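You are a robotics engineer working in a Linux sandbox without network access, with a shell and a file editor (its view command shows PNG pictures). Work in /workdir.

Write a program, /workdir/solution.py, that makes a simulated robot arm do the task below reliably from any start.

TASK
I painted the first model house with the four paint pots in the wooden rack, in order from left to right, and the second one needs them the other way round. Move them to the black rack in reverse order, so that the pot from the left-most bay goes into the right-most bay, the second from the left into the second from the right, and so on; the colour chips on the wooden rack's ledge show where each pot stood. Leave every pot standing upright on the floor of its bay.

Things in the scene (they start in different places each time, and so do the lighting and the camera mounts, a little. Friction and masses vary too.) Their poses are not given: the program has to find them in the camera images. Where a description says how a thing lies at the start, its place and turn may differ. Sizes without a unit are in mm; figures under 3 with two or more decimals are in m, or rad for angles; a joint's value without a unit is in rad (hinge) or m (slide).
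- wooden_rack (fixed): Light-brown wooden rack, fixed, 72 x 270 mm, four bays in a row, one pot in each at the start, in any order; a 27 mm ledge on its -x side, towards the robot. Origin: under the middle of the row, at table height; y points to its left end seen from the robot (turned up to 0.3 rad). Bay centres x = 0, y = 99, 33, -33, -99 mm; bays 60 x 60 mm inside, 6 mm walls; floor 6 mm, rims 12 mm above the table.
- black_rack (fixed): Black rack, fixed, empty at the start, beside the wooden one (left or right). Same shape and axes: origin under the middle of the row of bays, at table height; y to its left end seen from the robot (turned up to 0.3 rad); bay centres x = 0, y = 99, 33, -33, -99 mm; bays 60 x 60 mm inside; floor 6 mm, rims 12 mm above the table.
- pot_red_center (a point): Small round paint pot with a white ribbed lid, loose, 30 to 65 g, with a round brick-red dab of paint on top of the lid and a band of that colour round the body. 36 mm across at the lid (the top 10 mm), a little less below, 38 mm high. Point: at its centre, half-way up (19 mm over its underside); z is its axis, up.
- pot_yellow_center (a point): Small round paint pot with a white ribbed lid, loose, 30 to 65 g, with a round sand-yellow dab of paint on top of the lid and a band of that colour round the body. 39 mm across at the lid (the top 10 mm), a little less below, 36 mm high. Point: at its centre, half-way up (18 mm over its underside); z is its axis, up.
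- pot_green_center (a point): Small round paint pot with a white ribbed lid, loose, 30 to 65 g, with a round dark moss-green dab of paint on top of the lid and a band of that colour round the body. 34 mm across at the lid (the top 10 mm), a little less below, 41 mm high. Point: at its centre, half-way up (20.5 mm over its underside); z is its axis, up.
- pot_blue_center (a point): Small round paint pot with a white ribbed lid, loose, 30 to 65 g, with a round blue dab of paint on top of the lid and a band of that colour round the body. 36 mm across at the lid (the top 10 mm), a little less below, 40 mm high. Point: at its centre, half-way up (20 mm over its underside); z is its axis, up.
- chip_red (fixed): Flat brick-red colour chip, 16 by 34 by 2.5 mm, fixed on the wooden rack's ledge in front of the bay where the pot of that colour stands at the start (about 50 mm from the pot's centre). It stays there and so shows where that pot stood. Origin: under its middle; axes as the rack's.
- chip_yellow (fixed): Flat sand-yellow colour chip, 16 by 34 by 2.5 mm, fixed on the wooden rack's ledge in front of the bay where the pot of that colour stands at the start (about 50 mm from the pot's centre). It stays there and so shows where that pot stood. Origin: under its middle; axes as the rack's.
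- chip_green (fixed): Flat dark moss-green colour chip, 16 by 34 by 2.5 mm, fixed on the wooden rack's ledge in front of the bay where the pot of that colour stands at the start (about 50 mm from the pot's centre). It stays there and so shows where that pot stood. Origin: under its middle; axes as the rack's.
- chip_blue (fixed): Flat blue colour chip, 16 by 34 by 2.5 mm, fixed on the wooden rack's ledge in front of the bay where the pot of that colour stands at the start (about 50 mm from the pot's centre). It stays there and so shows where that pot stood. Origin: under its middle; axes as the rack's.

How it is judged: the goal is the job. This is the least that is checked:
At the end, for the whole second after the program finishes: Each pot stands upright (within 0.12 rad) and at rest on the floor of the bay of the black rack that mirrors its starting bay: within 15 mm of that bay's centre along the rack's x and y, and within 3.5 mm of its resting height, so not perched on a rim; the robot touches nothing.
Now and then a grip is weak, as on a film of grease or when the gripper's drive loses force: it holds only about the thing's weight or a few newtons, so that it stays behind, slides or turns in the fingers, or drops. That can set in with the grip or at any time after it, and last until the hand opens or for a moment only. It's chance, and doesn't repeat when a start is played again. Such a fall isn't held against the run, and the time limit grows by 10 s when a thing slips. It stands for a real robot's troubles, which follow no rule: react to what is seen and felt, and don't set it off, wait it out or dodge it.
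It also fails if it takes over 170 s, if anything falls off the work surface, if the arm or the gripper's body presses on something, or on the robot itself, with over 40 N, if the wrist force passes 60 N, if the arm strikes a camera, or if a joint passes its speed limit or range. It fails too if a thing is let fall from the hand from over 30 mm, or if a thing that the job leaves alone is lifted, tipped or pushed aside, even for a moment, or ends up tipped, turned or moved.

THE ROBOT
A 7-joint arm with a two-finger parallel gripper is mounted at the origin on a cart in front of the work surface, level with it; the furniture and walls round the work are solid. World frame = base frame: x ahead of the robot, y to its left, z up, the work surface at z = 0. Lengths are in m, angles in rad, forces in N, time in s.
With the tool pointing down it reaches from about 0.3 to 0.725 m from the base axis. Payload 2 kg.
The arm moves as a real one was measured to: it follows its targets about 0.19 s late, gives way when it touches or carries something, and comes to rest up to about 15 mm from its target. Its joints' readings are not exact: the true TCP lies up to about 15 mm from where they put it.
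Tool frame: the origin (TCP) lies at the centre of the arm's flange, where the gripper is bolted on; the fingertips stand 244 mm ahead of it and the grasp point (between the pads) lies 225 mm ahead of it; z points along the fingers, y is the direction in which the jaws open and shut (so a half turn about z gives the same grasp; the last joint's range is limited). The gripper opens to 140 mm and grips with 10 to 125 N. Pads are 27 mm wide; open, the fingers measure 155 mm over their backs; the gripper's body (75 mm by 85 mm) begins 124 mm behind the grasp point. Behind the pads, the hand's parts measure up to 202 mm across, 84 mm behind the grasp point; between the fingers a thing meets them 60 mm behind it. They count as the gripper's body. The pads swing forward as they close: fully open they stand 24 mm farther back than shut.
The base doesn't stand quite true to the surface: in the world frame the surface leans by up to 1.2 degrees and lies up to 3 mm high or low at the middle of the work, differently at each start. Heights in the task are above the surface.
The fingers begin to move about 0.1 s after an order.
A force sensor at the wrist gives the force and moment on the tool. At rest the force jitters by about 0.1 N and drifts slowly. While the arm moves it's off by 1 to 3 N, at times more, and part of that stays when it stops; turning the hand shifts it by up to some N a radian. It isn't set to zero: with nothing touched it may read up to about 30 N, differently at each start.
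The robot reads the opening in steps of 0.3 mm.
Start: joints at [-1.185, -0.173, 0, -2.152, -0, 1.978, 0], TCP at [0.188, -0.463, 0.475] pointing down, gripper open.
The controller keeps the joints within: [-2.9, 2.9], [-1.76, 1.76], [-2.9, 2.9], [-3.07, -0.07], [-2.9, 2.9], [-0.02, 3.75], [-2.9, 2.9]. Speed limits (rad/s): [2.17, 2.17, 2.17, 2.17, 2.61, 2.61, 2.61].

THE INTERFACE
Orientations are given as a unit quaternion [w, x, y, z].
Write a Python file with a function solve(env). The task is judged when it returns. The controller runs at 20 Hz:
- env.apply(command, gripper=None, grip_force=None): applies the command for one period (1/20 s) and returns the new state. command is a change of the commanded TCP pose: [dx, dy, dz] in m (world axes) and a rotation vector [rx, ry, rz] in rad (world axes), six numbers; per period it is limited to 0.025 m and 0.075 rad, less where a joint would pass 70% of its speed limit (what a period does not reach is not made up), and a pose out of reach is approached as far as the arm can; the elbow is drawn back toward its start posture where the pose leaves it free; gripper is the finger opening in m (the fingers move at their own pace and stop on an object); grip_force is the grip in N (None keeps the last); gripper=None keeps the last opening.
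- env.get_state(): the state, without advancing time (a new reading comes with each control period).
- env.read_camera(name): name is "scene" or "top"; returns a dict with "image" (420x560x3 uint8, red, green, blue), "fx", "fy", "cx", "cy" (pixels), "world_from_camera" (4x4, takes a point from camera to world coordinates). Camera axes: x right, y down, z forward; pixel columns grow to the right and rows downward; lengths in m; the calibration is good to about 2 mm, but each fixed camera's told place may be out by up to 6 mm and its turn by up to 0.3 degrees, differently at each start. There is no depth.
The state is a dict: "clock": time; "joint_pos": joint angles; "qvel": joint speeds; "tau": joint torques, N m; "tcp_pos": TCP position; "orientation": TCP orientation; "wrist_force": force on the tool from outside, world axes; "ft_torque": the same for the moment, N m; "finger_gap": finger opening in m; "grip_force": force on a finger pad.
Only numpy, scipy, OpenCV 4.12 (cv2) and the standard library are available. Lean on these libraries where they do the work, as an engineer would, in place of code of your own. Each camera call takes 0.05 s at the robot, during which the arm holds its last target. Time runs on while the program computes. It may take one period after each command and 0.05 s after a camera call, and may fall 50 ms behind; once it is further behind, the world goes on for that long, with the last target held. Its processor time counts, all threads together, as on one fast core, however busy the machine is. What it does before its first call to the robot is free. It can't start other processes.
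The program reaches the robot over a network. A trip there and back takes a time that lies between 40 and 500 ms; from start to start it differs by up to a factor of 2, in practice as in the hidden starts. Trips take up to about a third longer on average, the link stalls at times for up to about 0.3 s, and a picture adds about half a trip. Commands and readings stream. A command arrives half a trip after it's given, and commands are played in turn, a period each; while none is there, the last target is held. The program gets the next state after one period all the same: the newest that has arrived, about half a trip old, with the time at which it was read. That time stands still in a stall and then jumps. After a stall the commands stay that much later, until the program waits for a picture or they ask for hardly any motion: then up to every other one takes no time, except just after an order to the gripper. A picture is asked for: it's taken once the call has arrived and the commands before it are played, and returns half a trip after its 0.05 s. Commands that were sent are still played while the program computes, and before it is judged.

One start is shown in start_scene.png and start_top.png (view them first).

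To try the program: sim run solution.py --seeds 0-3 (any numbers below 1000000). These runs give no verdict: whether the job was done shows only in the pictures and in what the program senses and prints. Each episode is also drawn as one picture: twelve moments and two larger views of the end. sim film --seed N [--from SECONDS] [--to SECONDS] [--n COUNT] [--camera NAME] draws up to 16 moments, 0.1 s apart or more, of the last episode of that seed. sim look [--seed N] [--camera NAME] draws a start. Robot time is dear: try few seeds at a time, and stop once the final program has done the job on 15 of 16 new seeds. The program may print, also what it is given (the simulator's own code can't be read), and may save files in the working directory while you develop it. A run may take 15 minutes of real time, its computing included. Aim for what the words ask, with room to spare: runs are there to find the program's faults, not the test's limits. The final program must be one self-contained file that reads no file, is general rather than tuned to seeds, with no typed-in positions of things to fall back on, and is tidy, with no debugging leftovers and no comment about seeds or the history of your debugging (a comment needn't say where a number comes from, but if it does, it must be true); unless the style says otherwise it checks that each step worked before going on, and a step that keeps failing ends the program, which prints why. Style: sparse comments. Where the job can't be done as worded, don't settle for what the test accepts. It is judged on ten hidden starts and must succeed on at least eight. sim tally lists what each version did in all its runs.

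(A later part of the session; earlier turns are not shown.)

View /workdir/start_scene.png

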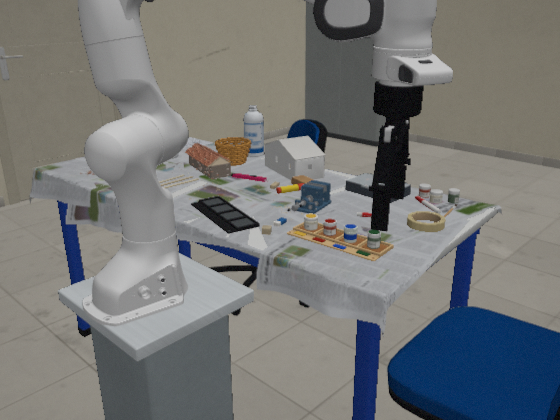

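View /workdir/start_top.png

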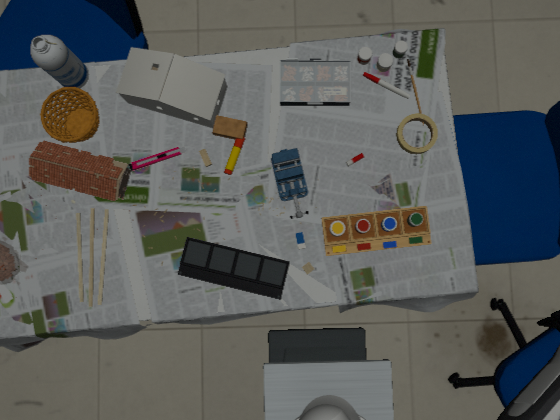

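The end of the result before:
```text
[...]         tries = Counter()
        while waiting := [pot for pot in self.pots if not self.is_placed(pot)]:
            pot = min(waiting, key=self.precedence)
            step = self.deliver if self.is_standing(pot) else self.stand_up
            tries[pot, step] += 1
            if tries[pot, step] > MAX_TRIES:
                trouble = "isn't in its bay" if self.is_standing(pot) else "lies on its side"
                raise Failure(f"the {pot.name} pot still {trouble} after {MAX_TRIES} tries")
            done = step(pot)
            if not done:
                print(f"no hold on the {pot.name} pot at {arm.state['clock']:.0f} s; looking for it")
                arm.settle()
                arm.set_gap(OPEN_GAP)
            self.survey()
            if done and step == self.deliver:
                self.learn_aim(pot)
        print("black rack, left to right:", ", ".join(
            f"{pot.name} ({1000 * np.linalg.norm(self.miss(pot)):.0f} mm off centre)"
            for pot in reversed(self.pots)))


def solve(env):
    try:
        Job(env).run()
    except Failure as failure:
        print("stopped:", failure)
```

```bash
cd /workdir; PYTHONPATH=dev python3 - <<'E'
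from ed import *
rep("np.maximum(empty.value, 1)","np.maximum(empty.value, 0.3)")
rep("PLACE_TOLERANCE = 0.009","PLACE_TOLERANCE = 0.006")
rep("        self.aim_off = np.zeros(3)\n","        self.aim_off = np.zeros(3)\n        self.delivered = {}\n")
rep('''    def is_placed(self, pot):
''','''    def is_placed(self, pot):
        """A pot dropped into its bay doesn't count: one leaning on a rim can look centred."""
''')
rep("return self.is_standing(pot) and abs(miss)","return self.delivered.get(pot) and self.is_standing(pot) and abs(miss)")
rep("            if done and step == self.deliver:\n","            self.delivered[pot] = done and step == self.deliver\n            if self.delivered[pot]:\n")
rep('''    rims = np.vstack([centre + (pot.width / 2 + 0.003) * CIRCLE + side * pot.height / 2 * UP for side in (-1, 1)])
''','''    waist = centre + (pot.width / 2 + 0.003) * CIRCLE
    rims = np.vstack([waist + side * pot.height / 2 * UP for side in (-1, 1)])
''')
between("        height = CLUTTER_HEIGHT if self.among_clutter(arm.tip)",'        top = arm.look("top")\n        self.poses','''        high = self.among_clutter(arm.tip) or abs(arm.sent_angles[1]) > 0.1
        above = at_height(arm.tip, CLUTTER_HEIGHT if high else TRAVEL_HEIGHT)
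        between = np.array([NEAREST_REACH, np.mean([rack.origin[1] for rack in self.racks]), CLUTTER_HEIGHT])
        arm.move([(above, MEDIUM), *arc(above, between)], yaw=0.0)
''')
rep('''MEDIUM)], abort=lambda: arm.state''','''MEDIUM)],
                        abort=lambda: arm.state''')
rep('''legs += [(at_height(point, CLUTTER_HEIGHT + hold_height), MEDIUM) for point in (start, route[0])]''','''high = CLUTTER_HEIGHT + hold_height
                legs += [(at_height(start, high), MEDIUM), (at_height(route[0], high), MEDIUM)]''')
save()
E
cat > dev/t5.py <<'E'
import sys,pickle,glob;sys.path.insert(0,'.')
import solution as S
from solution import *
al=S.align
def a2(*k):
    r=al(*k);print(r[0].round(1),round(float(r[1]),2),end=' | ');return r
S.align=a2
for f in glob.glob('dev/rec_[0-9]*.pkl'):
  log,pics=pickle.load(open(f,'rb'));ref={n:View(r) for n,r,s in pics[:2]}
  for n,r,s in pics[2:6]:
    q=Rotation.from_quat(s['orientation'],scalar_first=True);find_fingertips(View(r,ref[n].white),ref[n],s['tcp_pos']+q.apply(.244*UP),q)
  print()
E
python3 dev/t5.py && sim run solution.py --seeds 100-103
```

```text
[-3.   1.1] 0.56 | [-1.2  0.5] 0.46 | [0.1 1.1] 0.5 | [-0.1 -0.7] 0.48 | 
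[-5.1  5.1] 0.55 | [-4.3  2.1] 0.48 | [-0.7  4.2] 0.55 | [-2.8  2.3] 0.48 | 
[-2.4  0.7] 0.52 | [-4.3  0.5] 0.59 | [-0.3  0.8] 0.5 | [-3.3 -0.2] 0.59 | 
[0.3 2.9] 0.57 | [0.3 1.1] 0.47 | [2.1 2.8] 0.54 | [0.9 1.5] 0.47 | 
[-3.2  3. ] 0.58 | [-4.4  1.8] 0.59 | [0.9 2.8] 0.54 | [-2.7  1.6] 0.62 | 
[0.9 2.3] 0.6 | [-3.4  1.6] 0.55 | [3.3 2.7] 0.37 | [-1.9  1.9] 0.57 | 
[-5.5  4.1] 0.56 | [-2.1  0.6] 0.58 | [-2.2  5. ] 0.51 | [-1.1  0.1] 0.58 | 
seed 100: ran (77.93 s, 0.64 s of it while the program computed)
  peaks (forces smoothed over 0.04 s; joint_speed as a share of its limit): {'wrist_N': 4.7, 'joint_speed': 0.51}
  printed:
    wooden rack, left to right: green, red, yellow, blue
    black rack, left to right: blue (1 mm off centre), yellow (1 mm off centre), red (4 mm off centre), green (5 mm off centre)
seed 101: ran (77.73 s, 0.62 s of it while the program computed)
  peaks (forces smoothed over 0.04 s; joint_speed as a share of its limit): {'wrist_N': 4.57, 'joint_speed': 0.49}
  printed:
    wooden rack, left to right: blue, yellow, green, red
    black rack, left to right: red (1 mm off centre), green (2 mm off centre), yellow (2 mm off centre), blue (1 mm off centre)
seed 102: ran (84.41 s, 0.63 s of it while the program computed)
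  peaks (forces smoothed over 0.04 s; joint_speed as a share of its limit): {'wrist_N': 4.05, 'joint_speed': 0.53}
  printed:
    wooden rack, left to right: red, yellow, blue, green
    black rack, left to right: green (1 mm off centre), blue (3 mm off centre), yellow (4 mm off centre), red (4 mm off centre)
seed 103: ran (77.34 s, 0.59 s of it while the program computed)
  peaks (forces smoothed over 0.04 s; joint_speed as a share of its limit): {'wrist_N': 5.44, 'joint_speed': 0.48}
  printed:
    wooden rack, left to right: red, blue, yellow, green
    black rack, left to right: green (2 mm off centre), yellow (3 mm off centre), blue (1 mm off centre), red (4 mm off centre)
seed 100 drawn, picture: /workdir/pics/film_20_100.png
seed 101 drawn, picture: /workdir/pics/film_20_101.png
seed 102 drawn, picture: /workdir/pics/film_20_102.png
seed 103 drawn, picture: /workdir/pics/film_20_103.png
4 run
```

View /workdir/pics/film_20_100.png

```bash
cd /workdir; sim run solution.py --seeds 104-109
```

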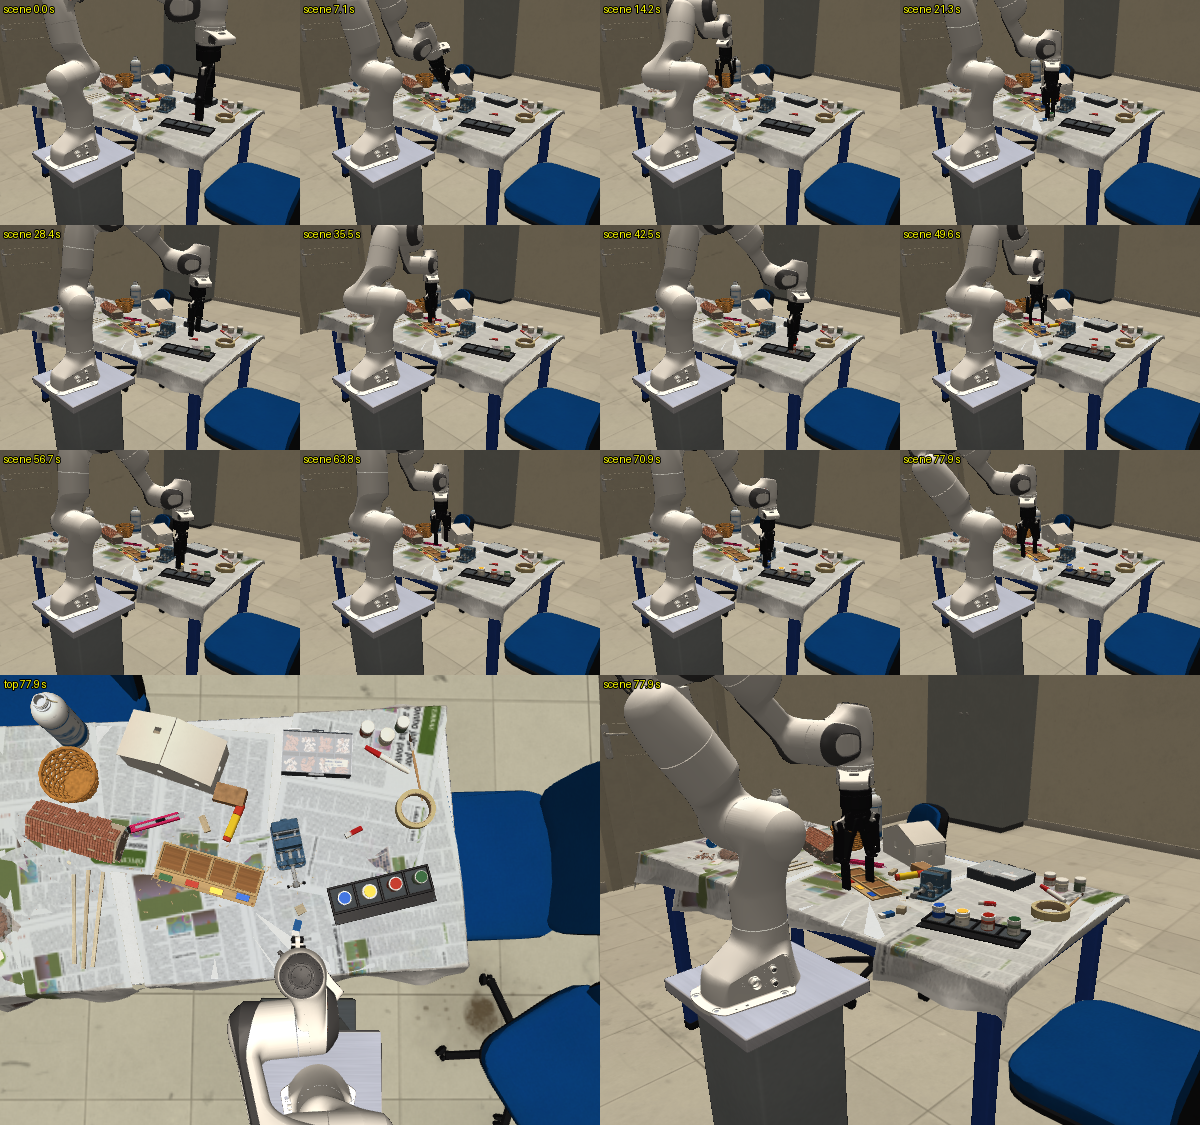

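```text
seed 104: ran (78.13 s, 0.65 s of it while the program computed)
  peaks (forces smoothed over 0.04 s; joint_speed as a share of its limit): {'wrist_N': 4.71, 'joint_speed': 0.52}
  printed:
    wooden rack, left to right: yellow, red, green, blue
    black rack, left to right: blue (1 mm off centre), green (3 mm off centre), red (2 mm off centre), yellow (5 mm off centre)
seed 105: ran (93.52 s, 0.71 s of it while the program computed)
  peaks (forces smoothed over 0.04 s; joint_speed as a share of its limit): {'wrist_N': 5.44, 'joint_speed': 0.46}
  printed:
    wooden rack, left to right: blue, red, green, yellow
    no hold on the green pot at 56 s; looking for it
    black rack, left to right: yellow (1 mm off centre), green (1 mm off centre), red (4 mm off centre), blue (6 mm off centre)
seed 106: ran (77.93 s, 0.59 s of it while the program computed)
  peaks (forces smoothed over 0.04 s; joint_speed as a share of its limit): {'wrist_N': 6.02, 'joint_speed': 0.47}
  printed:
    wooden rack, left to right: yellow, red, blue, green
    black rack, left to right: green (3 mm off centre), blue (2 mm off centre), red (1 mm off centre), yellow (2 mm off centre)
seed 107: ran (94.47 s, 0.71 s of it while the program computed)
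  peaks (forces smoothed over 0.04 s; joint_speed as a share of its limit): {'wrist_N': 4.04, 'joint_speed': 0.47}
  printed:
    wooden rack, left to right: green, blue, yellow, red
    black rack, left to right: red (1 mm off centre), yellow (1 mm off centre), blue (4 mm off centre), green (2 mm off centre)
seed 108: ran (76.03 s, 0.65 s of it while the program computed)
  peaks (forces smoothed over 0.04 s; joint_speed as a share of its limit): {'wrist_N': 4.21, 'joint_speed': 0.51}
  printed:
    wooden rack, left to right: red, blue, green, yellow
    black rack, left to right: yellow (0 mm off centre), green (1 mm off centre), blue (4 mm off centre), red (6 mm off centre)
seed 109: ran (79.57 s, 0.57 s of it while the program computed)
  peaks (forces smoothed over 0.04 s; joint_speed as a share of its limit): {'wrist_N': 5.91, 'joint_speed': 0.46}
  printed:
    wooden rack, left to right: green, yellow, red, blue
    black rack, left to right: blue (1 mm off centre), red (3 mm off centre), yellow (1 mm off centre), green (2 mm off centre)
seed 104 drawn, picture: /workdir/pics/film_26_104.png
seed 105 drawn, picture: /workdir/pics/film_26_105.png
seed 106 drawn, picture: /workdir/pics/film_26_106.png
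seed 107 drawn, picture: /workdir/pics/film_26_107.png
seed 108 drawn, picture: /workdir/pics/film_26_108.png
seed 109 drawn, picture: /workdir/pics/film_26_109.png
6 run
```

```bash
cd /workdir; sim run solution.py --seeds 110-115 | grep -v drawn; sim tally | tail -2; python3 - <<'E'
import cv2,glob,numpy as np
T=[]
for s in range(100,116):
    im=cv2.imread(glob.glob(f'pics/film_*_{s}.png')[0]);t=cv2.resize(np.hstack([im[835:965,110:490],im[845:975,760:1090]]),None,fx=1.3,fy=1.3,interpolation=cv2.INTER_CUBIC)
    cv2.putText(t,str(s),(4,20),0,.7,(0,0,255),2);T.append(t)
cv2.imwrite('m.png',np.vstack([np.hstack(T[i:i+2]) for i in range(0,16,2)]))
E
```

View /workdir/m.png

```text
seed 110: ran (83.79 s, 0.68 s of it while the program computed)
  peaks (forces smoothed over 0.04 s; joint_speed as a share of its limit): {'wrist_N': 6.07, 'joint_speed': 0.48}
  printed:
    wooden rack, left to right: red, yellow, green, blue
    no hold on the yellow pot at 30 s; looking for it
    black rack, left to right: blue (1 mm off centre), green (3 mm off centre), yellow (1 mm off centre), red (2 mm off centre)
seed 111: ran (81.49 s, 0.62 s of it while the program computed)
  peaks (forces smoothed over 0.04 s; joint_speed as a share of its limit): {'wrist_N': 4.41, 'joint_speed': 0.51}
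  printed:
    wooden rack, left to right: green, yellow, blue, red
    black rack, left to right: red (3 mm off centre), blue (2 mm off centre), yellow (3 mm off centre), green (7 mm off centre)
seed 112: ran (97.22 s, 0.66 s of it while the program computed)
  peaks (forces smoothed over 0.04 s; joint_speed as a share of its limit): {'wrist_N': 5.52, 'joint_speed': 0.48}
  printed:
    wooden rack, left to right: green, blue, red, yellow
    black rack, left to right: yellow (2 mm off centre), red (1 mm off centre), blue (3 mm off centre), green (3 mm off centre)
seed 113: ran (75.14 s, 0.59 s of it while the program computed)
  peaks (forces smoothed over 0.04 s; joint_speed as a share of its limit): {'wrist_N': 3.96, 'joint_speed': 0.49}
  printed:
    wooden rack, left to right: yellow, green, blue, red
    black rack, left to right: red (1 mm off centre), blue (1 mm off centre), green (5 mm off centre), yellow (4 mm off centre)
seed 114: ran (74.87 s, 0.64 s of it while the program computed)
  peaks (forces smoothed over 0.04 s; joint_speed as a share of its limit): {'wrist_N': 4.45, 'joint_speed': 0.48}
  printed:
    wooden rack, left to right: green, yellow, blue, red
    black rack, left to right: red (3 mm off centre), blue (1 mm off centre), yellow (2 mm off centre), green (1 mm off centre)
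seed 115: stopped at 180.01 s: out of time (180.01 s, 1.32 s of it while the program computed)
  peaks (forces smoothed over 0.04 s; joint_speed as a share of its limit): {'wrist_N': 9.89, 'joint_speed': 0.45}
  printed:
    wooden rack, left to right: blue, yellow, red, green
6 run
version 11, dev/runf.py: 1 runs, on seeds 8; peak wrist force 4 N, highest fall 26 mm, largest shift of a thing to be left alone 0 mm
version 12, solution.py as it stands: 16 runs, on seeds 100-115; peak wrist force 10 N, highest fall 0 mm, largest shift of a thing to be left alone 0 mm
```

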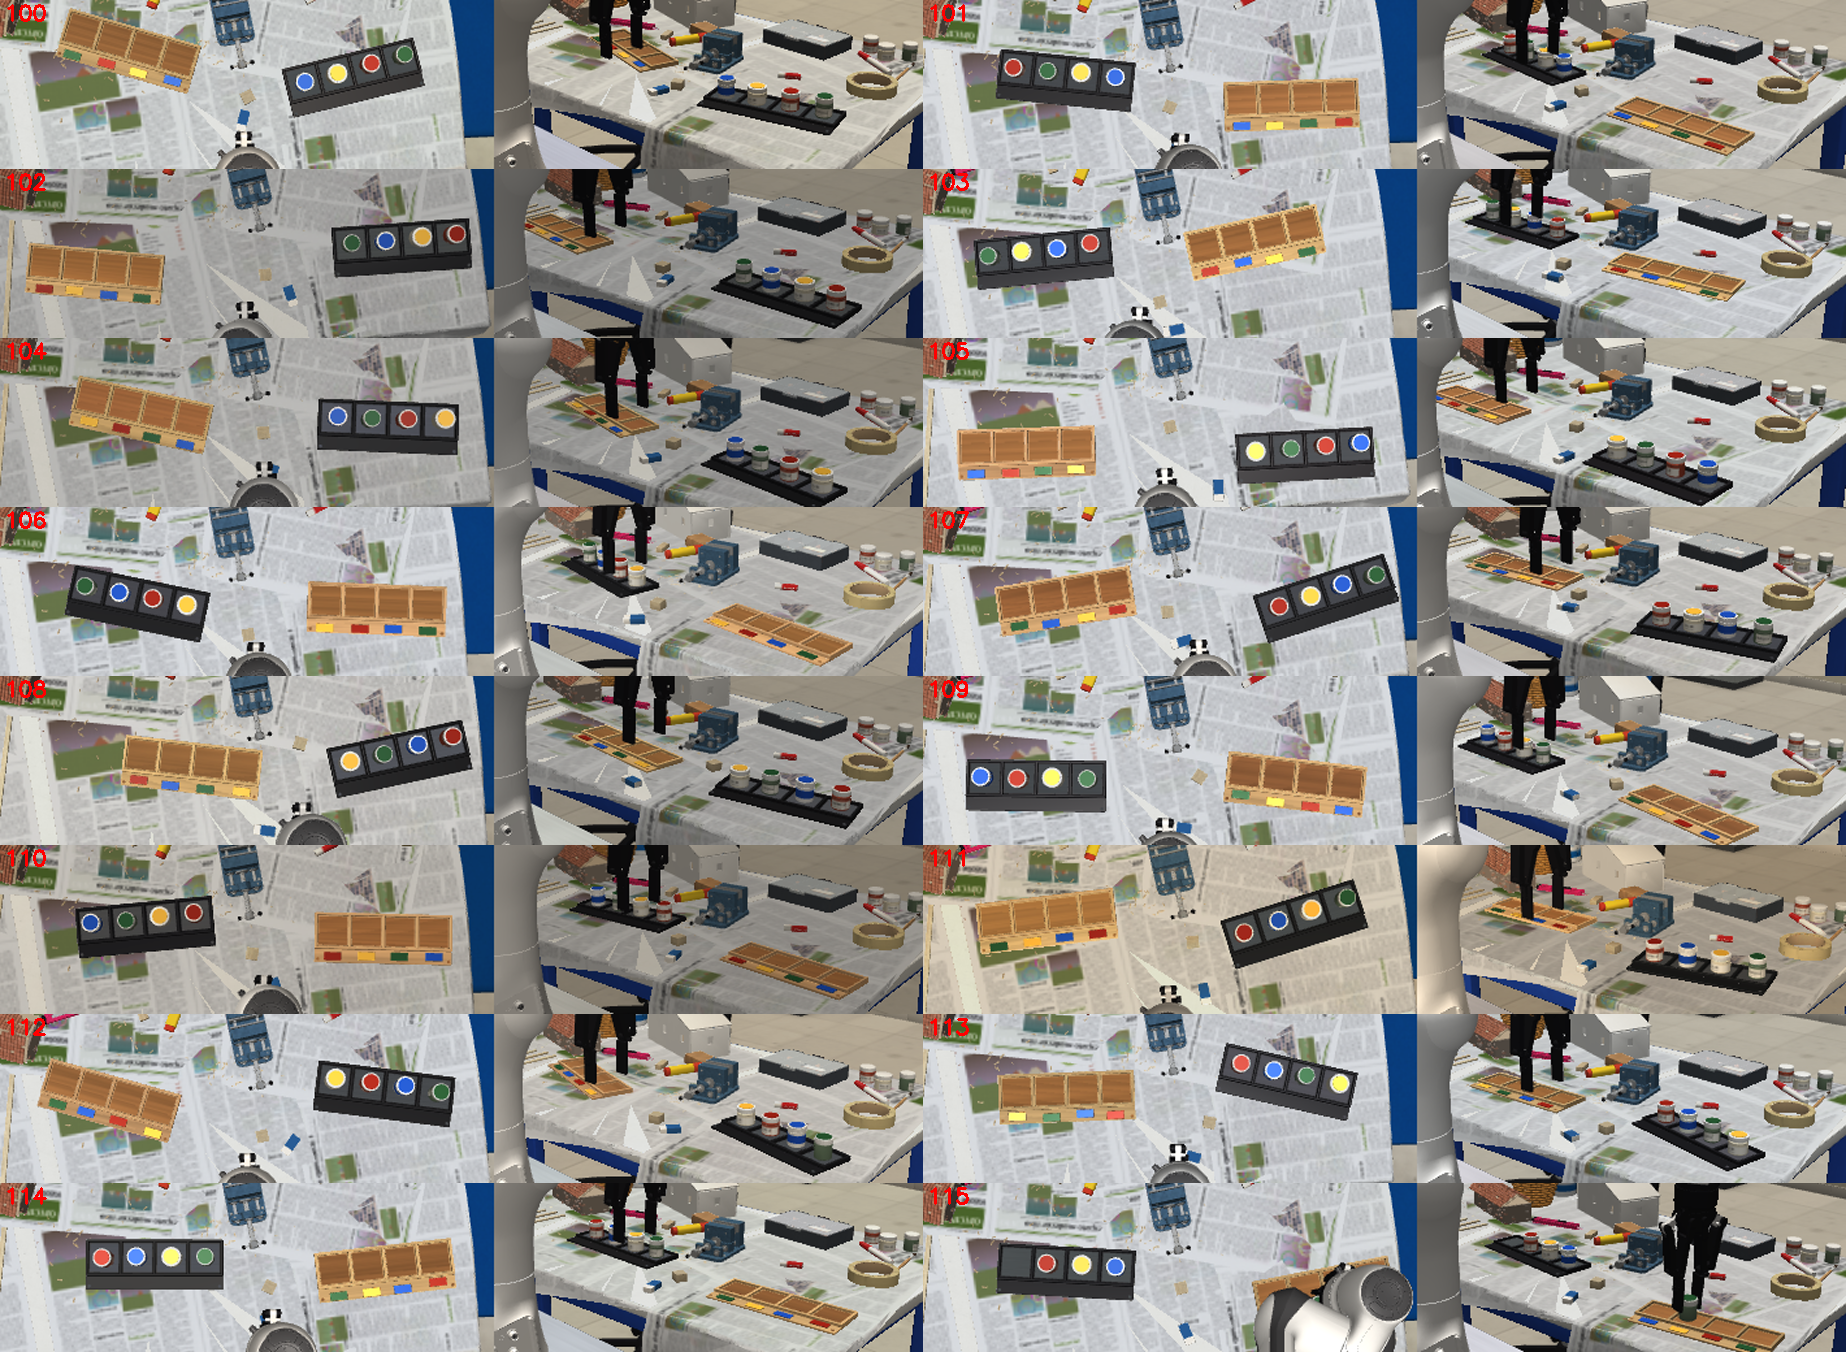

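```bash
cd /workdir; cp pics/film_*_115.png f115.png; sim film --seed 115 --from 20 --to 170 --n 16 --camera top; cp $(ls -t pics/part_*_115.png | head -1) p115.png
```

View /workdir/f115.png

View /workdir/p115.png

```text
picture: /workdir/pics/part_3_115.png
```

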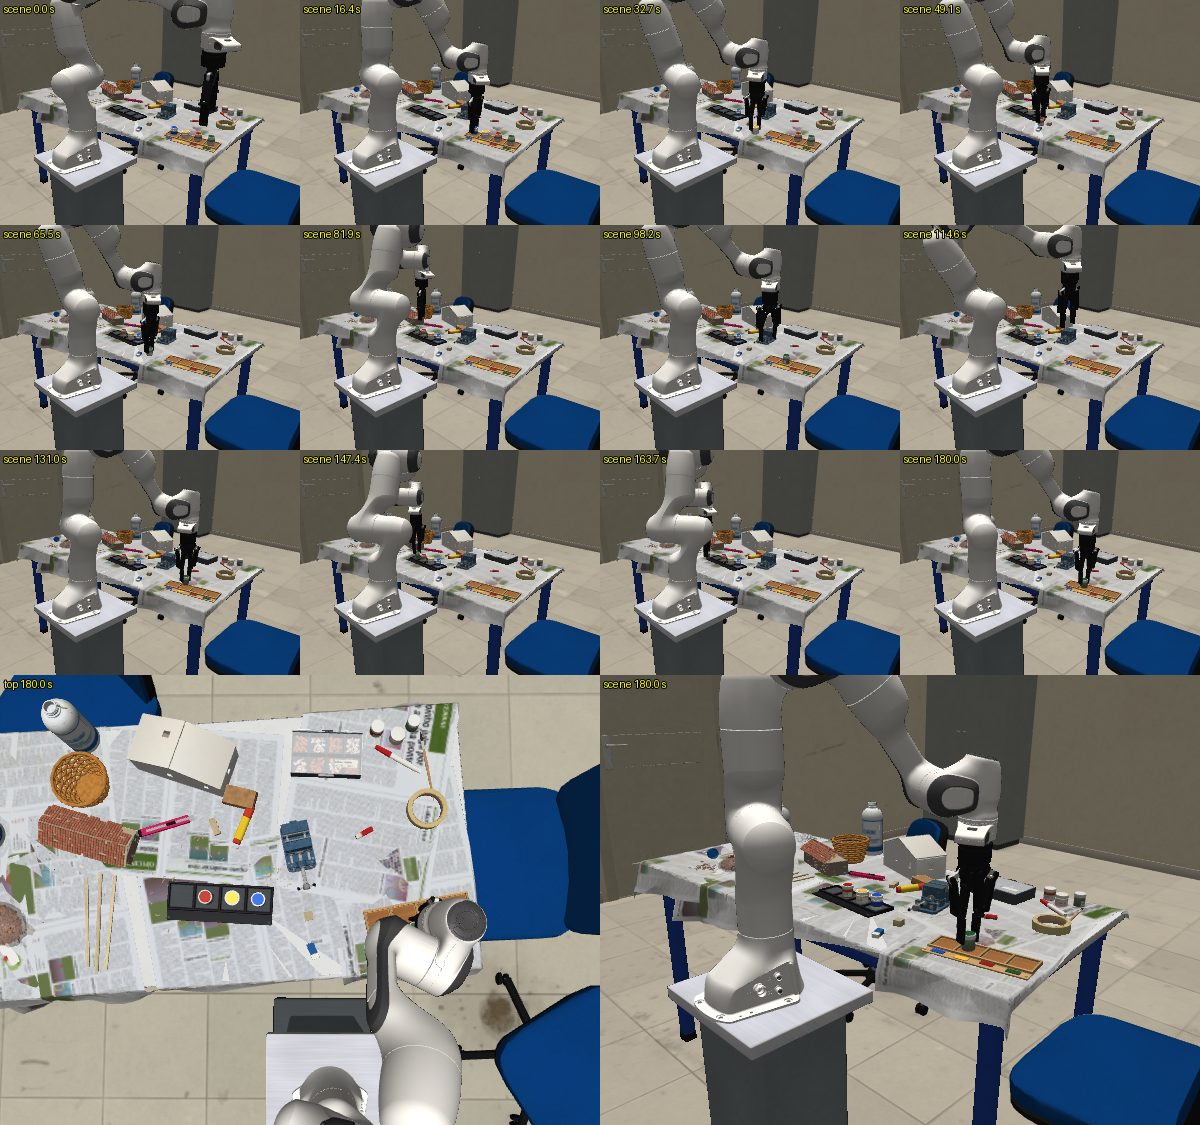

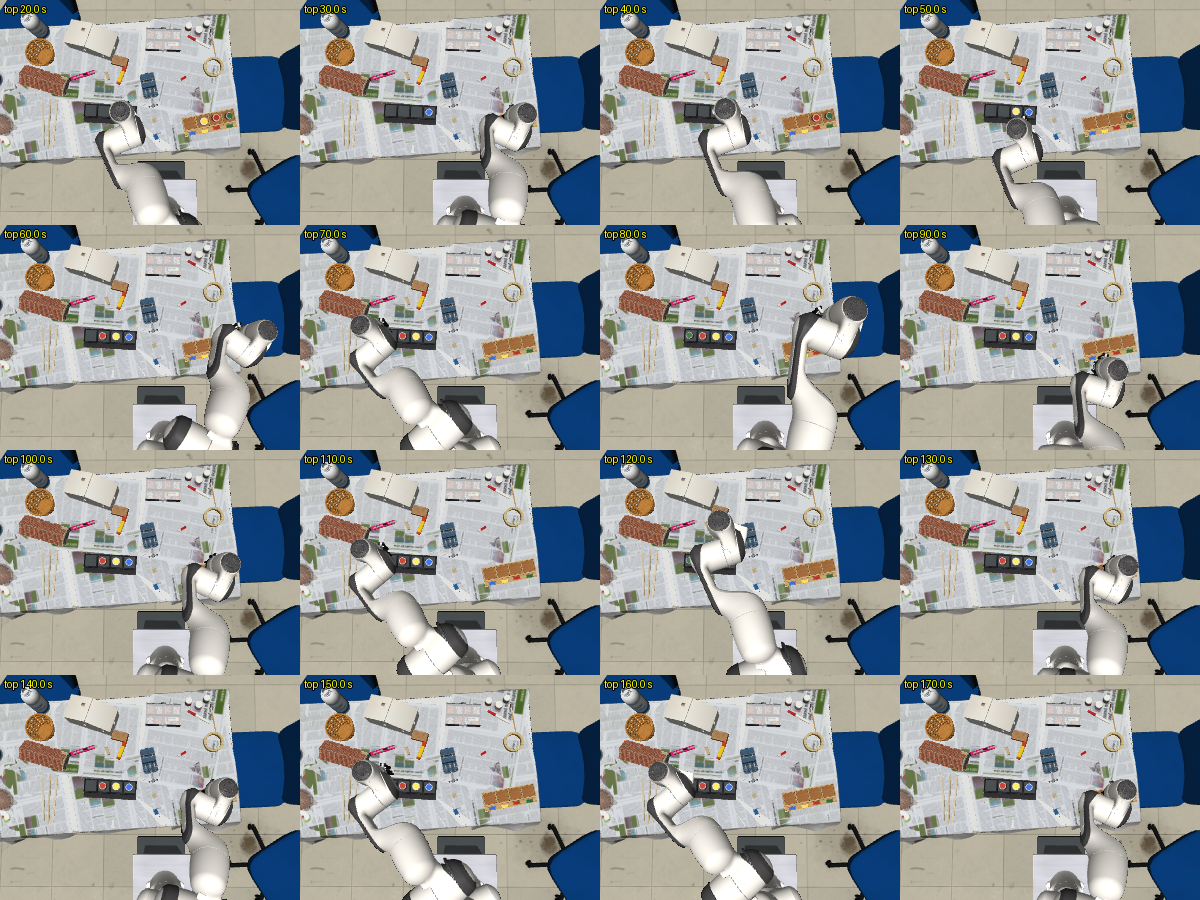

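```bash
cd /workdir; cp solution.py dev/v12.py; (cat solution.py; printf 'def _stop(j, pot): raise Failure("misread " + str(j.poses[pot]))\nJob.stand_up = _stop\n'; cat dev/wrap.txt) > dev/run.py; sim run dev/run.py --seeds 115 | tee dev/o.txt; cp dev/rec_$(awk '/rec /{print $2}' dev/o.txt).pkl dev/rec_E.pkl
cat > dev/t6.py <<'E'
import sys,pickle;sys.path.insert(0,'.')
from solution import *
log,pics=pickle.load(open('dev/rec_E.pkl','rb'));v0=View(pics[0][1]);w=find_rack(v0,v0.woodiness(),'w');b=find_rack(v0,v0.blackness(),'b')
pot=read_order(v0,w)[3];print(pot);T=[]
for view,p in((v0,w.bay(3)),(View([p for p in pics if p[0]=='top'][-1][1],v0.white),b.bay(0))):
  mask = view.tint(pot.hue, pot.hue_span, 0.55 * pot.saturation).astype(np.uint8)
  m2 = cv2.morphologyEx(mask, cv2.MORPH_OPEN, cv2.getStructuringElement(cv2.MORPH_ELLIPSE, (5, 5)))
  x,y=view.project(p+.04*UP).astype(int)-15
  T.append(np.hstack([a[y:y+30,x:x+30] for a in((view.rgb[...,::-1]*200).clip(0,255).astype('u1'),np.dstack([mask*255]*3),np.dstack([m2*255]*3))]));print(find_lids(view,pot))
cv2.imwrite('m.png',cv2.resize(np.vstack(T),None,fx=14,fy=14,interpolation=0))
E
python3 dev/t6.py
```

View /workdir/m.png

```text
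seed 115: ran (80.5 s, 0.76 s of it while the program computed)
  peaks (forces smoothed over 0.04 s; joint_speed as a share of its limit): {'wrist_N': 4.24, 'joint_speed': 0.45}
  printed:
    wooden rack, left to right: blue, yellow, red, green
    stopped: misread Pose(centre=array([0.4941751 , 0.37745304, 0.0265    ]), axis=array([-0., -0., -1.]))
    rec 79308
seed 115 drawn, picture: /workdir/pics/film_33_115.png
1 run
Pot(name='green', width=0.034, height=0.041, coloured_jar=True, hue=np.float32(129.41232), hue_span=36, saturation=np.float32(0.5644018))
[array([448.3586731 , 230.02449036])]
[]
```

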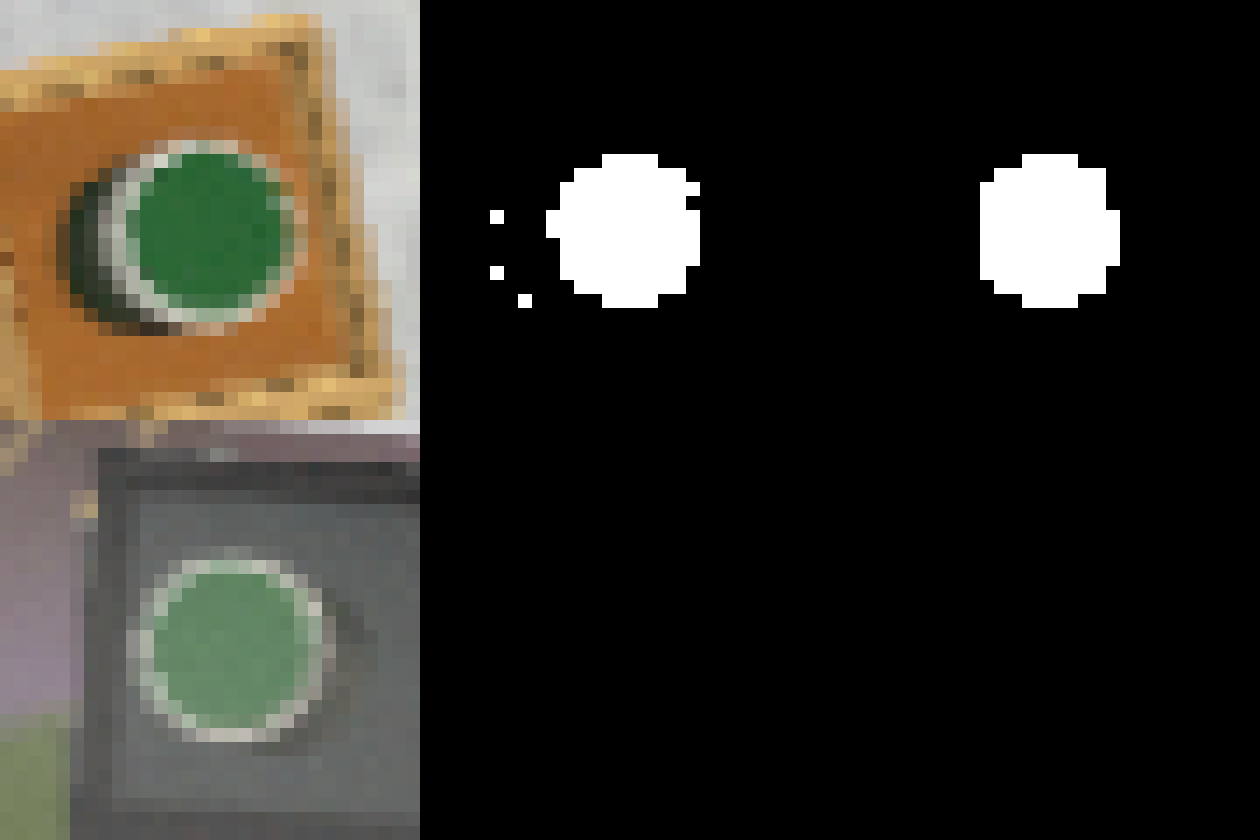

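```bash
cd /workdir; PYTHONPATH=dev python3 - <<'E'
from ed import *
between("def find_lids","def standing_mask",'''def paint_patches(view, pot):
    """Outlines of the pot's colour at several strengths, since glare pales it from place to place."""
    kernel = cv2.getStructuringElement(cv2.MORPH_ELLIPSE, (5, 5))
    for share in (0.55, 0.35, 0.2, 0.85):
        mask = view.tint(pot.hue, pot.hue_span, share * pot.saturation).astype(np.uint8)
        mask = cv2.morphologyEx(mask, cv2.MORPH_OPEN, kernel)
        yield from cv2.findContours(mask, cv2.RETR_LIST, cv2.CHAIN_APPROX_NONE)[0]


def find_lids(view, pot):
    """Pixels at the middle of flat, round dabs of the pot's colour that have a white border."""
    radius = pot.width / 2 * view.focal[0] / (view.eye[2] - pot.height)
    whiteness = view.rgb.min(axis=2)
    for contour in paint_patches(view, pot):
        if len(contour) < 16:
            continue
        middle, size, _ = cv2.fitEllipse(contour)
        if not (1.05 * radius < min(size) and max(size) < 1.7 * radius):
            continue
        border = sample(whiteness, middle + 0.88 * radius * CIRCLE[None, :, :2])
        shading = sample(view.value, middle + 0.48 * radius * CIRCLE[None, :, :2])
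        if np.percentile(border, 25) > 0.45 and shading.std() < 0.028 * shading.mean():
            yield np.array(middle)


''')
rep("            return [Pose(view.back_project(pixel, ground + pot.height / 2), -UP)]\n        centre, axis = view.back_project(pixel, ground + pot.width / 2), lying_axis(view, rectangle)\n",
"            centre, axis = view.back_project(pixel, ground + pot.height / 2), UP\n        else:\n            centre, axis = view.back_project(pixel, ground + pot.width / 2), lying_axis(view, rectangle)\n")
rep("The ways a pot could lie on its side, or stand on its lid, within an outline.","The two poses, lid at either end, that would give a pot this outline.")
rep("fallen_poses","possible_poses")
save()
E
cat > dev/t7.py <<'E'
import sys,pickle,glob;sys.path[:0]=['.','dev']
import solution as N, v12 as O, numpy as np
tot=0;ok=[]
for f in sorted(glob.glob('dev/rec_*.pkl')):
  log,pics=pickle.load(open(f,'rb'))
  class E:
    def get_state(s):return log[0][2]
    def apply(s,*a,**k):return log[0][2]
    def read_camera(s,n):return [p[1] for p in pics if p[0]==n][0]
  j,o=N.Job(E()),O.Job(E())
  for i,(n,r,s) in enumerate(pics):
    if n!='top' or i<6:continue
    v=N.View(r,j.top.white);j.poses={p:j.find_standing(v,p) for p in j.pots}
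    for p in j.pots:
      a,b=j.poses[p],o.find_standing(v,p);tot+=1
      if bool(a)!=bool(b) or a and abs(a.centre-b.centre).max()>1e-4:print('DIFF',f,s['clock'],p.name,a and a.centre.round(3),b)
    if f[8] in 'ADE' and i+1<len(pics) and pics[i+1][0]=='scene':
      sc=N.View(pics[i+1][1],j.scene.white)
      if not all(j.poses.values()):print(f,round(s['clock']),{k.name:q.axis.round(1).tolist() for k,q in j.find_fallen(v,sc).items()})
      for p,q in j.poses.items():
        if q:
          sh=j.scene_shifts[j.rack_at(q.centre)];S=[N.likeness(v,p,z,0)+N.likeness(sc,p,z,sh) for z in(q,N.Pose(q.centre,-N.UP))];ok.append((round(float(S[0]-S[1]),2),p.name))
print(tot,len(ok),sorted(ok)[:6])
E
python3 dev/t7.py 2>&1
```

```text
DIFF dev/rec_79308.pkl 75.425 green [0.493 0.375 0.026] None
DIFF dev/rec_79308.pkl 78.6583 green [0.493 0.375 0.026] None
dev/rec_A.pkl 30 {'green': [-1.0, 0.3, 0.0]}
dev/rec_A.pkl 48 {'green': [-0.6, 0.8, 0.0]}
dev/rec_A.pkl 69 {'green': [-0.0, -0.0, -1.0]}
dev/rec_A.pkl 89 {'green': [-0.0, -0.0, -1.0]}
dev/rec_A.pkl 110 {'green': [-0.0, -0.0, -1.0]}
dev/rec_A.pkl 129 {'green': [-0.0, -0.0, -1.0]}
dev/rec_D.pkl 42 {'red': [1.0, 0.2, -0.0]}
dev/rec_D.pkl 61 {'red': [0.3, 0.9, -0.0]}
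dev/rec_D.pkl 132 {'green': [0.7, 0.7, -0.0]}
dev/rec_D.pkl 152 {'green': [0.0, 1.0, 0.0]}
DIFF dev/rec_E.pkl 75.425 green [0.493 0.375 0.026] None
DIFF dev/rec_E.pkl 78.6583 green [0.493 0.375 0.026] None
408 34 [(0.04, 'green'), (0.04, 'green'), (0.05, 'green'), (0.06, 'red'), (0.15, 'red'), (0.15, 'red')]
```

```bash
cd /workdir; sim run solution.py --seeds 115 | grep -v drawn; sim run solution.py --seeds 200-205 | grep -v drawn
```

```text
seed 115: ran (84.75 s, 0.62 s of it while the program computed)
  peaks (forces smoothed over 0.04 s; joint_speed as a share of its limit): {'wrist_N': 4.06, 'joint_speed': 0.45}
  printed:
    wooden rack, left to right: blue, yellow, red, green
    no hold on the yellow pot at 30 s; looking for it
    black rack, left to right: green (1 mm off centre), red (1 mm off centre), yellow (2 mm off centre), blue (1 mm off centre)
1 run
seed 200: ran (78.75 s, 0.59 s of it while the program computed)
  peaks (forces smoothed over 0.04 s; joint_speed as a share of its limit): {'wrist_N': 6.93, 'joint_speed': 0.51}
  printed:
    wooden rack, left to right: green, red, yellow, blue
    black rack, left to right: blue (1 mm off centre), yellow (1 mm off centre), red (3 mm off centre), green (4 mm off centre)
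seed 201: ran (71.11 s, 0.61 s of it while the program computed)
  peaks (forces smoothed over 0.04 s; joint_speed as a share of its limit): {'wrist_N': 5.65, 'joint_speed': 0.45}
  printed:
    wooden rack, left to right: red, green, yellow, blue
    black rack, left to right: blue (2 mm off centre), yellow (2 mm off centre), green (3 mm off centre), red (5 mm off centre)
seed 202: ran (87.04 s, 0.69 s of it while the program computed)
  peaks (forces smoothed over 0.04 s; joint_speed as a share of its limit): {'wrist_N': 5.73, 'joint_speed': 0.51}
  printed:
    wooden rack, left to right: green, yellow, blue, red
    black rack, left to right: red (1 mm off centre), blue (2 mm off centre), yellow (4 mm off centre), green (1 mm off centre)
seed 203: ran (77.39 s, 0.62 s of it while the program computed)
  peaks (forces smoothed over 0.04 s; joint_speed as a share of its limit): {'wrist_N': 5.28, 'joint_speed': 0.47}
  printed:
    wooden rack, left to right: red, blue, green, yellow
    black rack, left to right: yellow (1 mm off centre), green (1 mm off centre), blue (4 mm off centre), red (5 mm off centre)
seed 204: ran (79.28 s, 0.68 s of it while the program computed)
  peaks (forces smoothed over 0.04 s; joint_speed as a share of its limit): {'wrist_N': 6.91, 'joint_speed': 0.45}
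  printed:
    wooden rack, left to right: yellow, blue, red, green
    black rack, left to right: green (1 mm off centre), red (1 mm off centre), blue (5 mm off centre), yellow (4 mm off centre)
seed 205: ran (81.83 s, 0.61 s of it while the program computed)
  peaks (forces smoothed over 0.04 s; joint_speed as a share of its limit): {'wrist_N': 5.14, 'joint_speed': 0.47}
  printed:
    wooden rack, left to right: yellow, green, red, blue
    black rack, left to right: blue (1 mm off centre), red (1 mm off centre), green (3 mm off centre), yellow (4 mm off centre)
6 run
```

```bash
cd /workdir; sim run solution.py --seeds 206-210 | grep -v drawn
```

```text
seed 206: ran (99.37 s, 0.76 s of it while the program computed)
  peaks (forces smoothed over 0.04 s; joint_speed as a share of its limit): {'wrist_N': 4.49, 'joint_speed': 0.44}
  printed:
    wooden rack, left to right: yellow, green, red, blue
    no hold on the blue pot at 72 s; looking for it
    no hold on the blue pot at 80 s; looking for it
    black rack, left to right: blue (2 mm off centre), red (2 mm off centre), green (4 mm off centre), yellow (6 mm off centre)
seed 207: ran (76.18 s, 0.57 s of it while the program computed)
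  peaks (forces smoothed over 0.04 s; joint_speed as a share of its limit): {'wrist_N': 4.94, 'joint_speed': 0.48}
  printed:
    wooden rack, left to right: yellow, green, blue, red
    black rack, left to right: red (1 mm off centre), blue (3 mm off centre), green (2 mm off centre), yellow (4 mm off centre)
seed 208: ran (92.77 s, 0.69 s of it while the program computed)
  peaks (forces smoothed over 0.04 s; joint_speed as a share of its limit): {'wrist_N': 4.19, 'joint_speed': 0.5}
  printed:
    wooden rack, left to right: blue, red, yellow, green
    black rack, left to right: green (1 mm off centre), yellow (2 mm off centre), red (2 mm off centre), blue (2 mm off centre)
seed 209: ran (86.26 s, 0.69 s of it while the program computed)
  peaks (forces smoothed over 0.04 s; joint_speed as a share of its limit): {'wrist_N': 6.67, 'joint_speed': 0.48}
  printed:
    wooden rack, left to right: blue, red, yellow, green
    no hold on the red pot at 32 s; looking for it
    black rack, left to right: green (2 mm off centre), yellow (0 mm off centre), red (1 mm off centre), blue (3 mm off centre)
seed 210: ran (72.0 s, 0.64 s of it while the program computed)
  peaks (forces smoothed over 0.04 s; joint_speed as a share of its limit): {'wrist_N': 7.06, 'joint_speed': 0.45}
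  printed:
    wooden rack, left to right: green, yellow, blue, red
    black rack, left to right: red (1 mm off centre), blue (2 mm off centre), yellow (1 mm off centre), green (1 mm off centre)
5 run
```

```bash
cd /workdir; sim run solution.py --seeds 211-215 | grep -v drawn; sim tally | tail -1; grep -nE "DBG|seed|open\(|pickle" solution.py; python3 - <<'E'
import cv2,glob,numpy as np
T=[]
for s in range(200,216):
    im=cv2.imread(glob.glob(f'pics/film_*_{s}.png')[0]);t=cv2.resize(np.hstack([im[835:965,110:490],im[845:975,760:1090]]),None,fx=1.3,fy=1.3,interpolation=cv2.INTER_CUBIC)
    cv2.putText(t,str(s),(4,20),0,.7,(0,0,255),2);T.append(t)
cv2.imwrite('m.png',np.vstack([np.hstack(T[i:i+2]) for i in range(0,16,2)]))
E
```

View /workdir/m.png

```text
seed 211: ran (105.12 s, 0.73 s of it while the program computed)
  peaks (forces smoothed over 0.04 s; joint_speed as a share of its limit): {'wrist_N': 5.08, 'joint_speed': 0.5}
  printed:
    wooden rack, left to right: red, yellow, blue, green
    no hold on the yellow pot at 50 s; looking for it
    black rack, left to right: green (2 mm off centre), blue (1 mm off centre), yellow (2 mm off centre), red (3 mm off centre)
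seed 212: ran (72.76 s, 0.59 s of it while the program computed)
  peaks (forces smoothed over 0.04 s; joint_speed as a share of its limit): {'wrist_N': 5.77, 'joint_speed': 0.5}
  printed:
    wooden rack, left to right: green, red, yellow, blue
    black rack, left to right: blue (2 mm off centre), yellow (2 mm off centre), red (2 mm off centre), green (1 mm off centre)
seed 213: ran (80.96 s, 0.57 s of it while the program computed)
  peaks (forces smoothed over 0.04 s; joint_speed as a share of its limit): {'wrist_N': 5.37, 'joint_speed': 0.44}
  printed:
    wooden rack, left to right: yellow, green, red, blue
    black rack, left to right: blue (3 mm off centre), red (1 mm off centre), green (1 mm off centre), yellow (2 mm off centre)
seed 214: ran (77.52 s, 0.59 s of it while the program computed)
  peaks (forces smoothed over 0.04 s; joint_speed as a share of its limit): {'wrist_N': 4.12, 'joint_speed': 0.44}
  printed:
    wooden rack, left to right: green, red, yellow, blue
    black rack, left to right: blue (2 mm off centre), yellow (2 mm off centre), red (2 mm off centre), green (6 mm off centre)
seed 215: ran (76.72 s, 0.58 s of it while the program computed)
  peaks (forces smoothed over 0.04 s; joint_speed as a share of its limit): {'wrist_N': 5.56, 'joint_speed': 0.5}
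  printed:
    wooden rack, left to right: green, yellow, red, blue
    black rack, left to right: blue (1 mm off centre), red (2 mm off centre), yellow (2 mm off centre), green (6 mm off centre)
5 run
version 14, solution.py as it stands: 17 runs, on seeds 115,200-215; peak wrist force 7 N, highest fall 0 mm, largest shift of a thing to be left alone 0 mm
```

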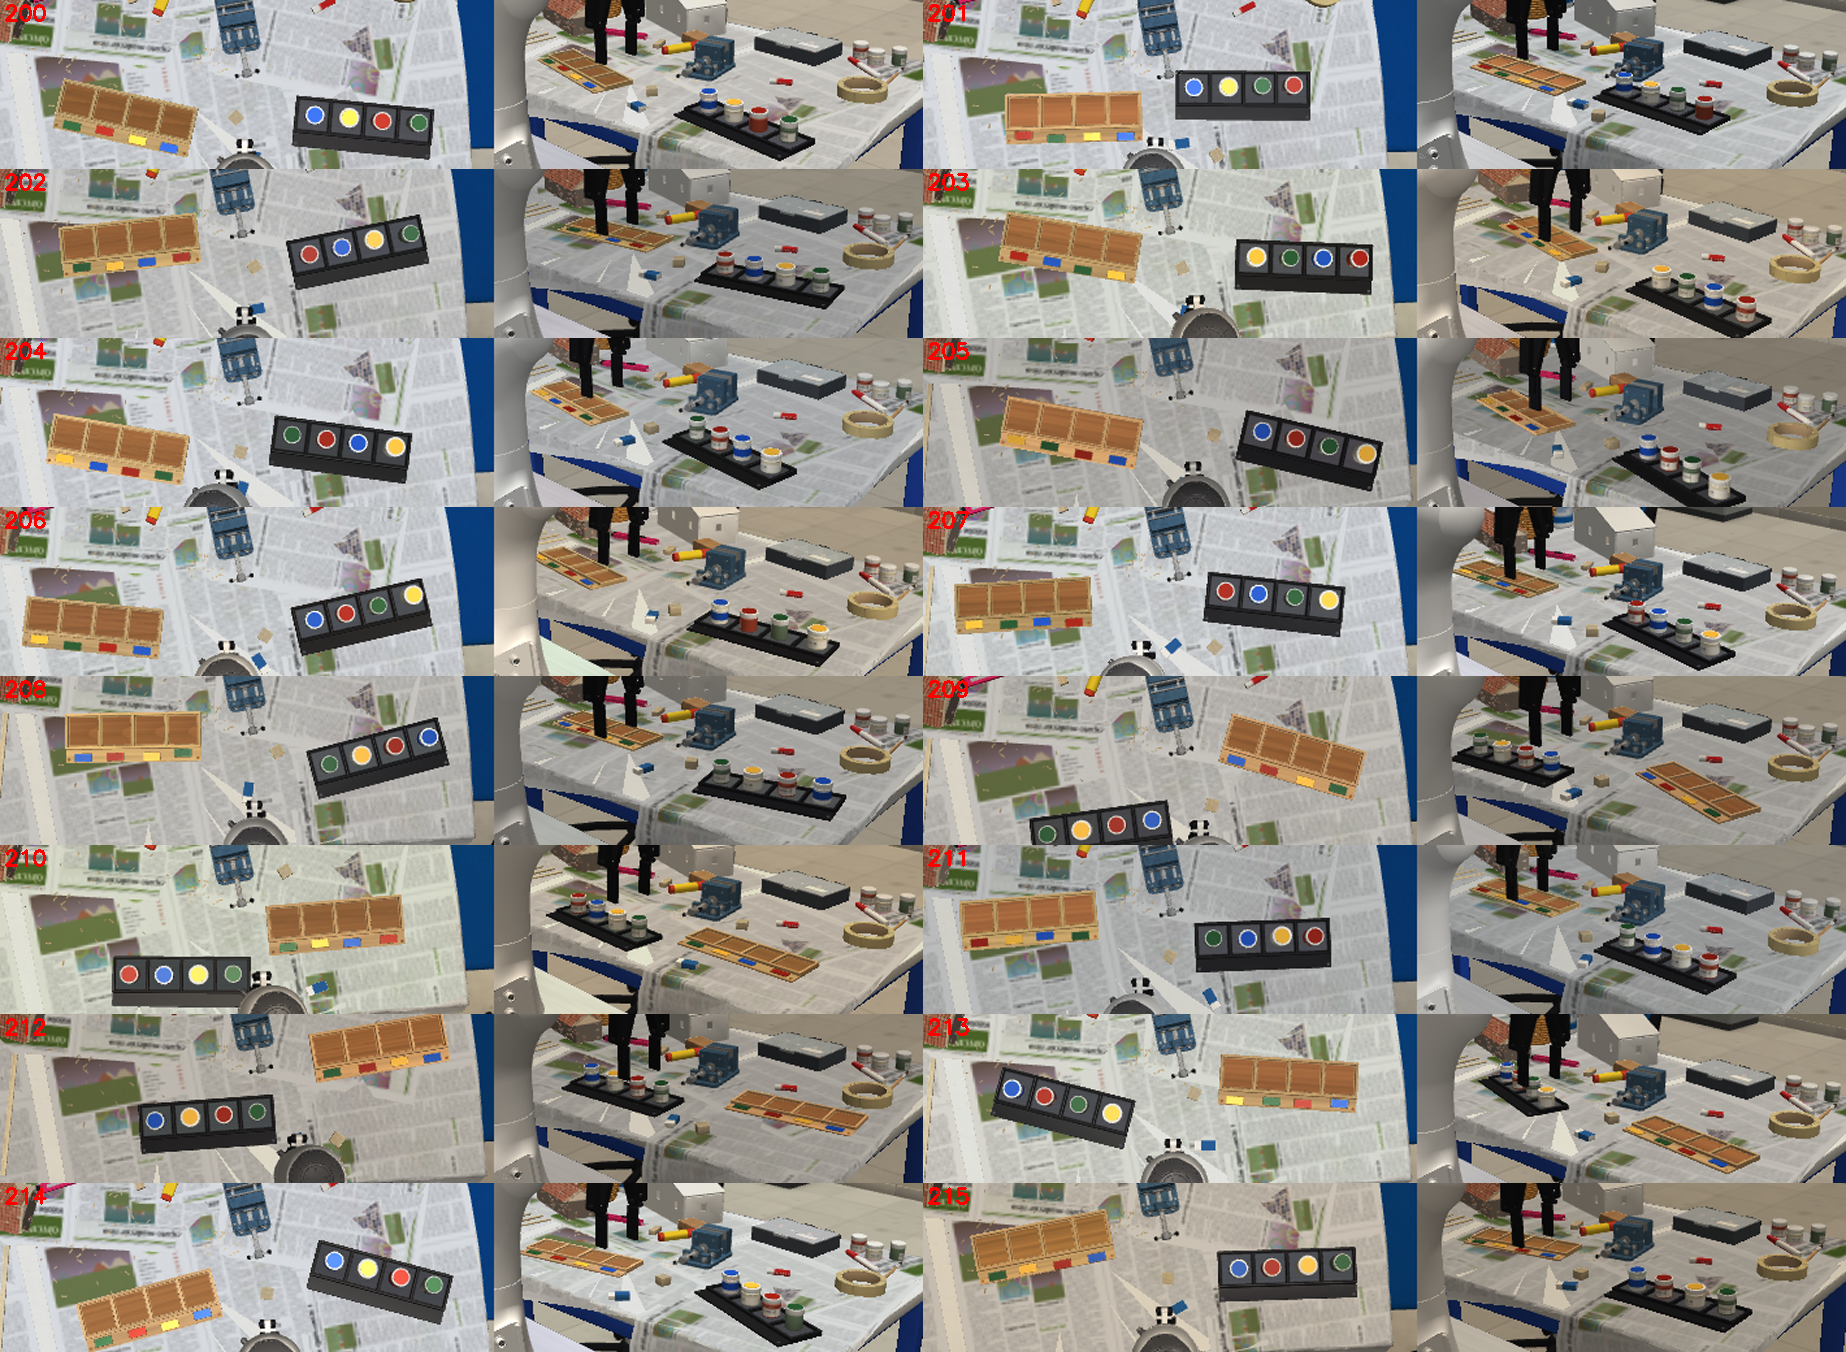

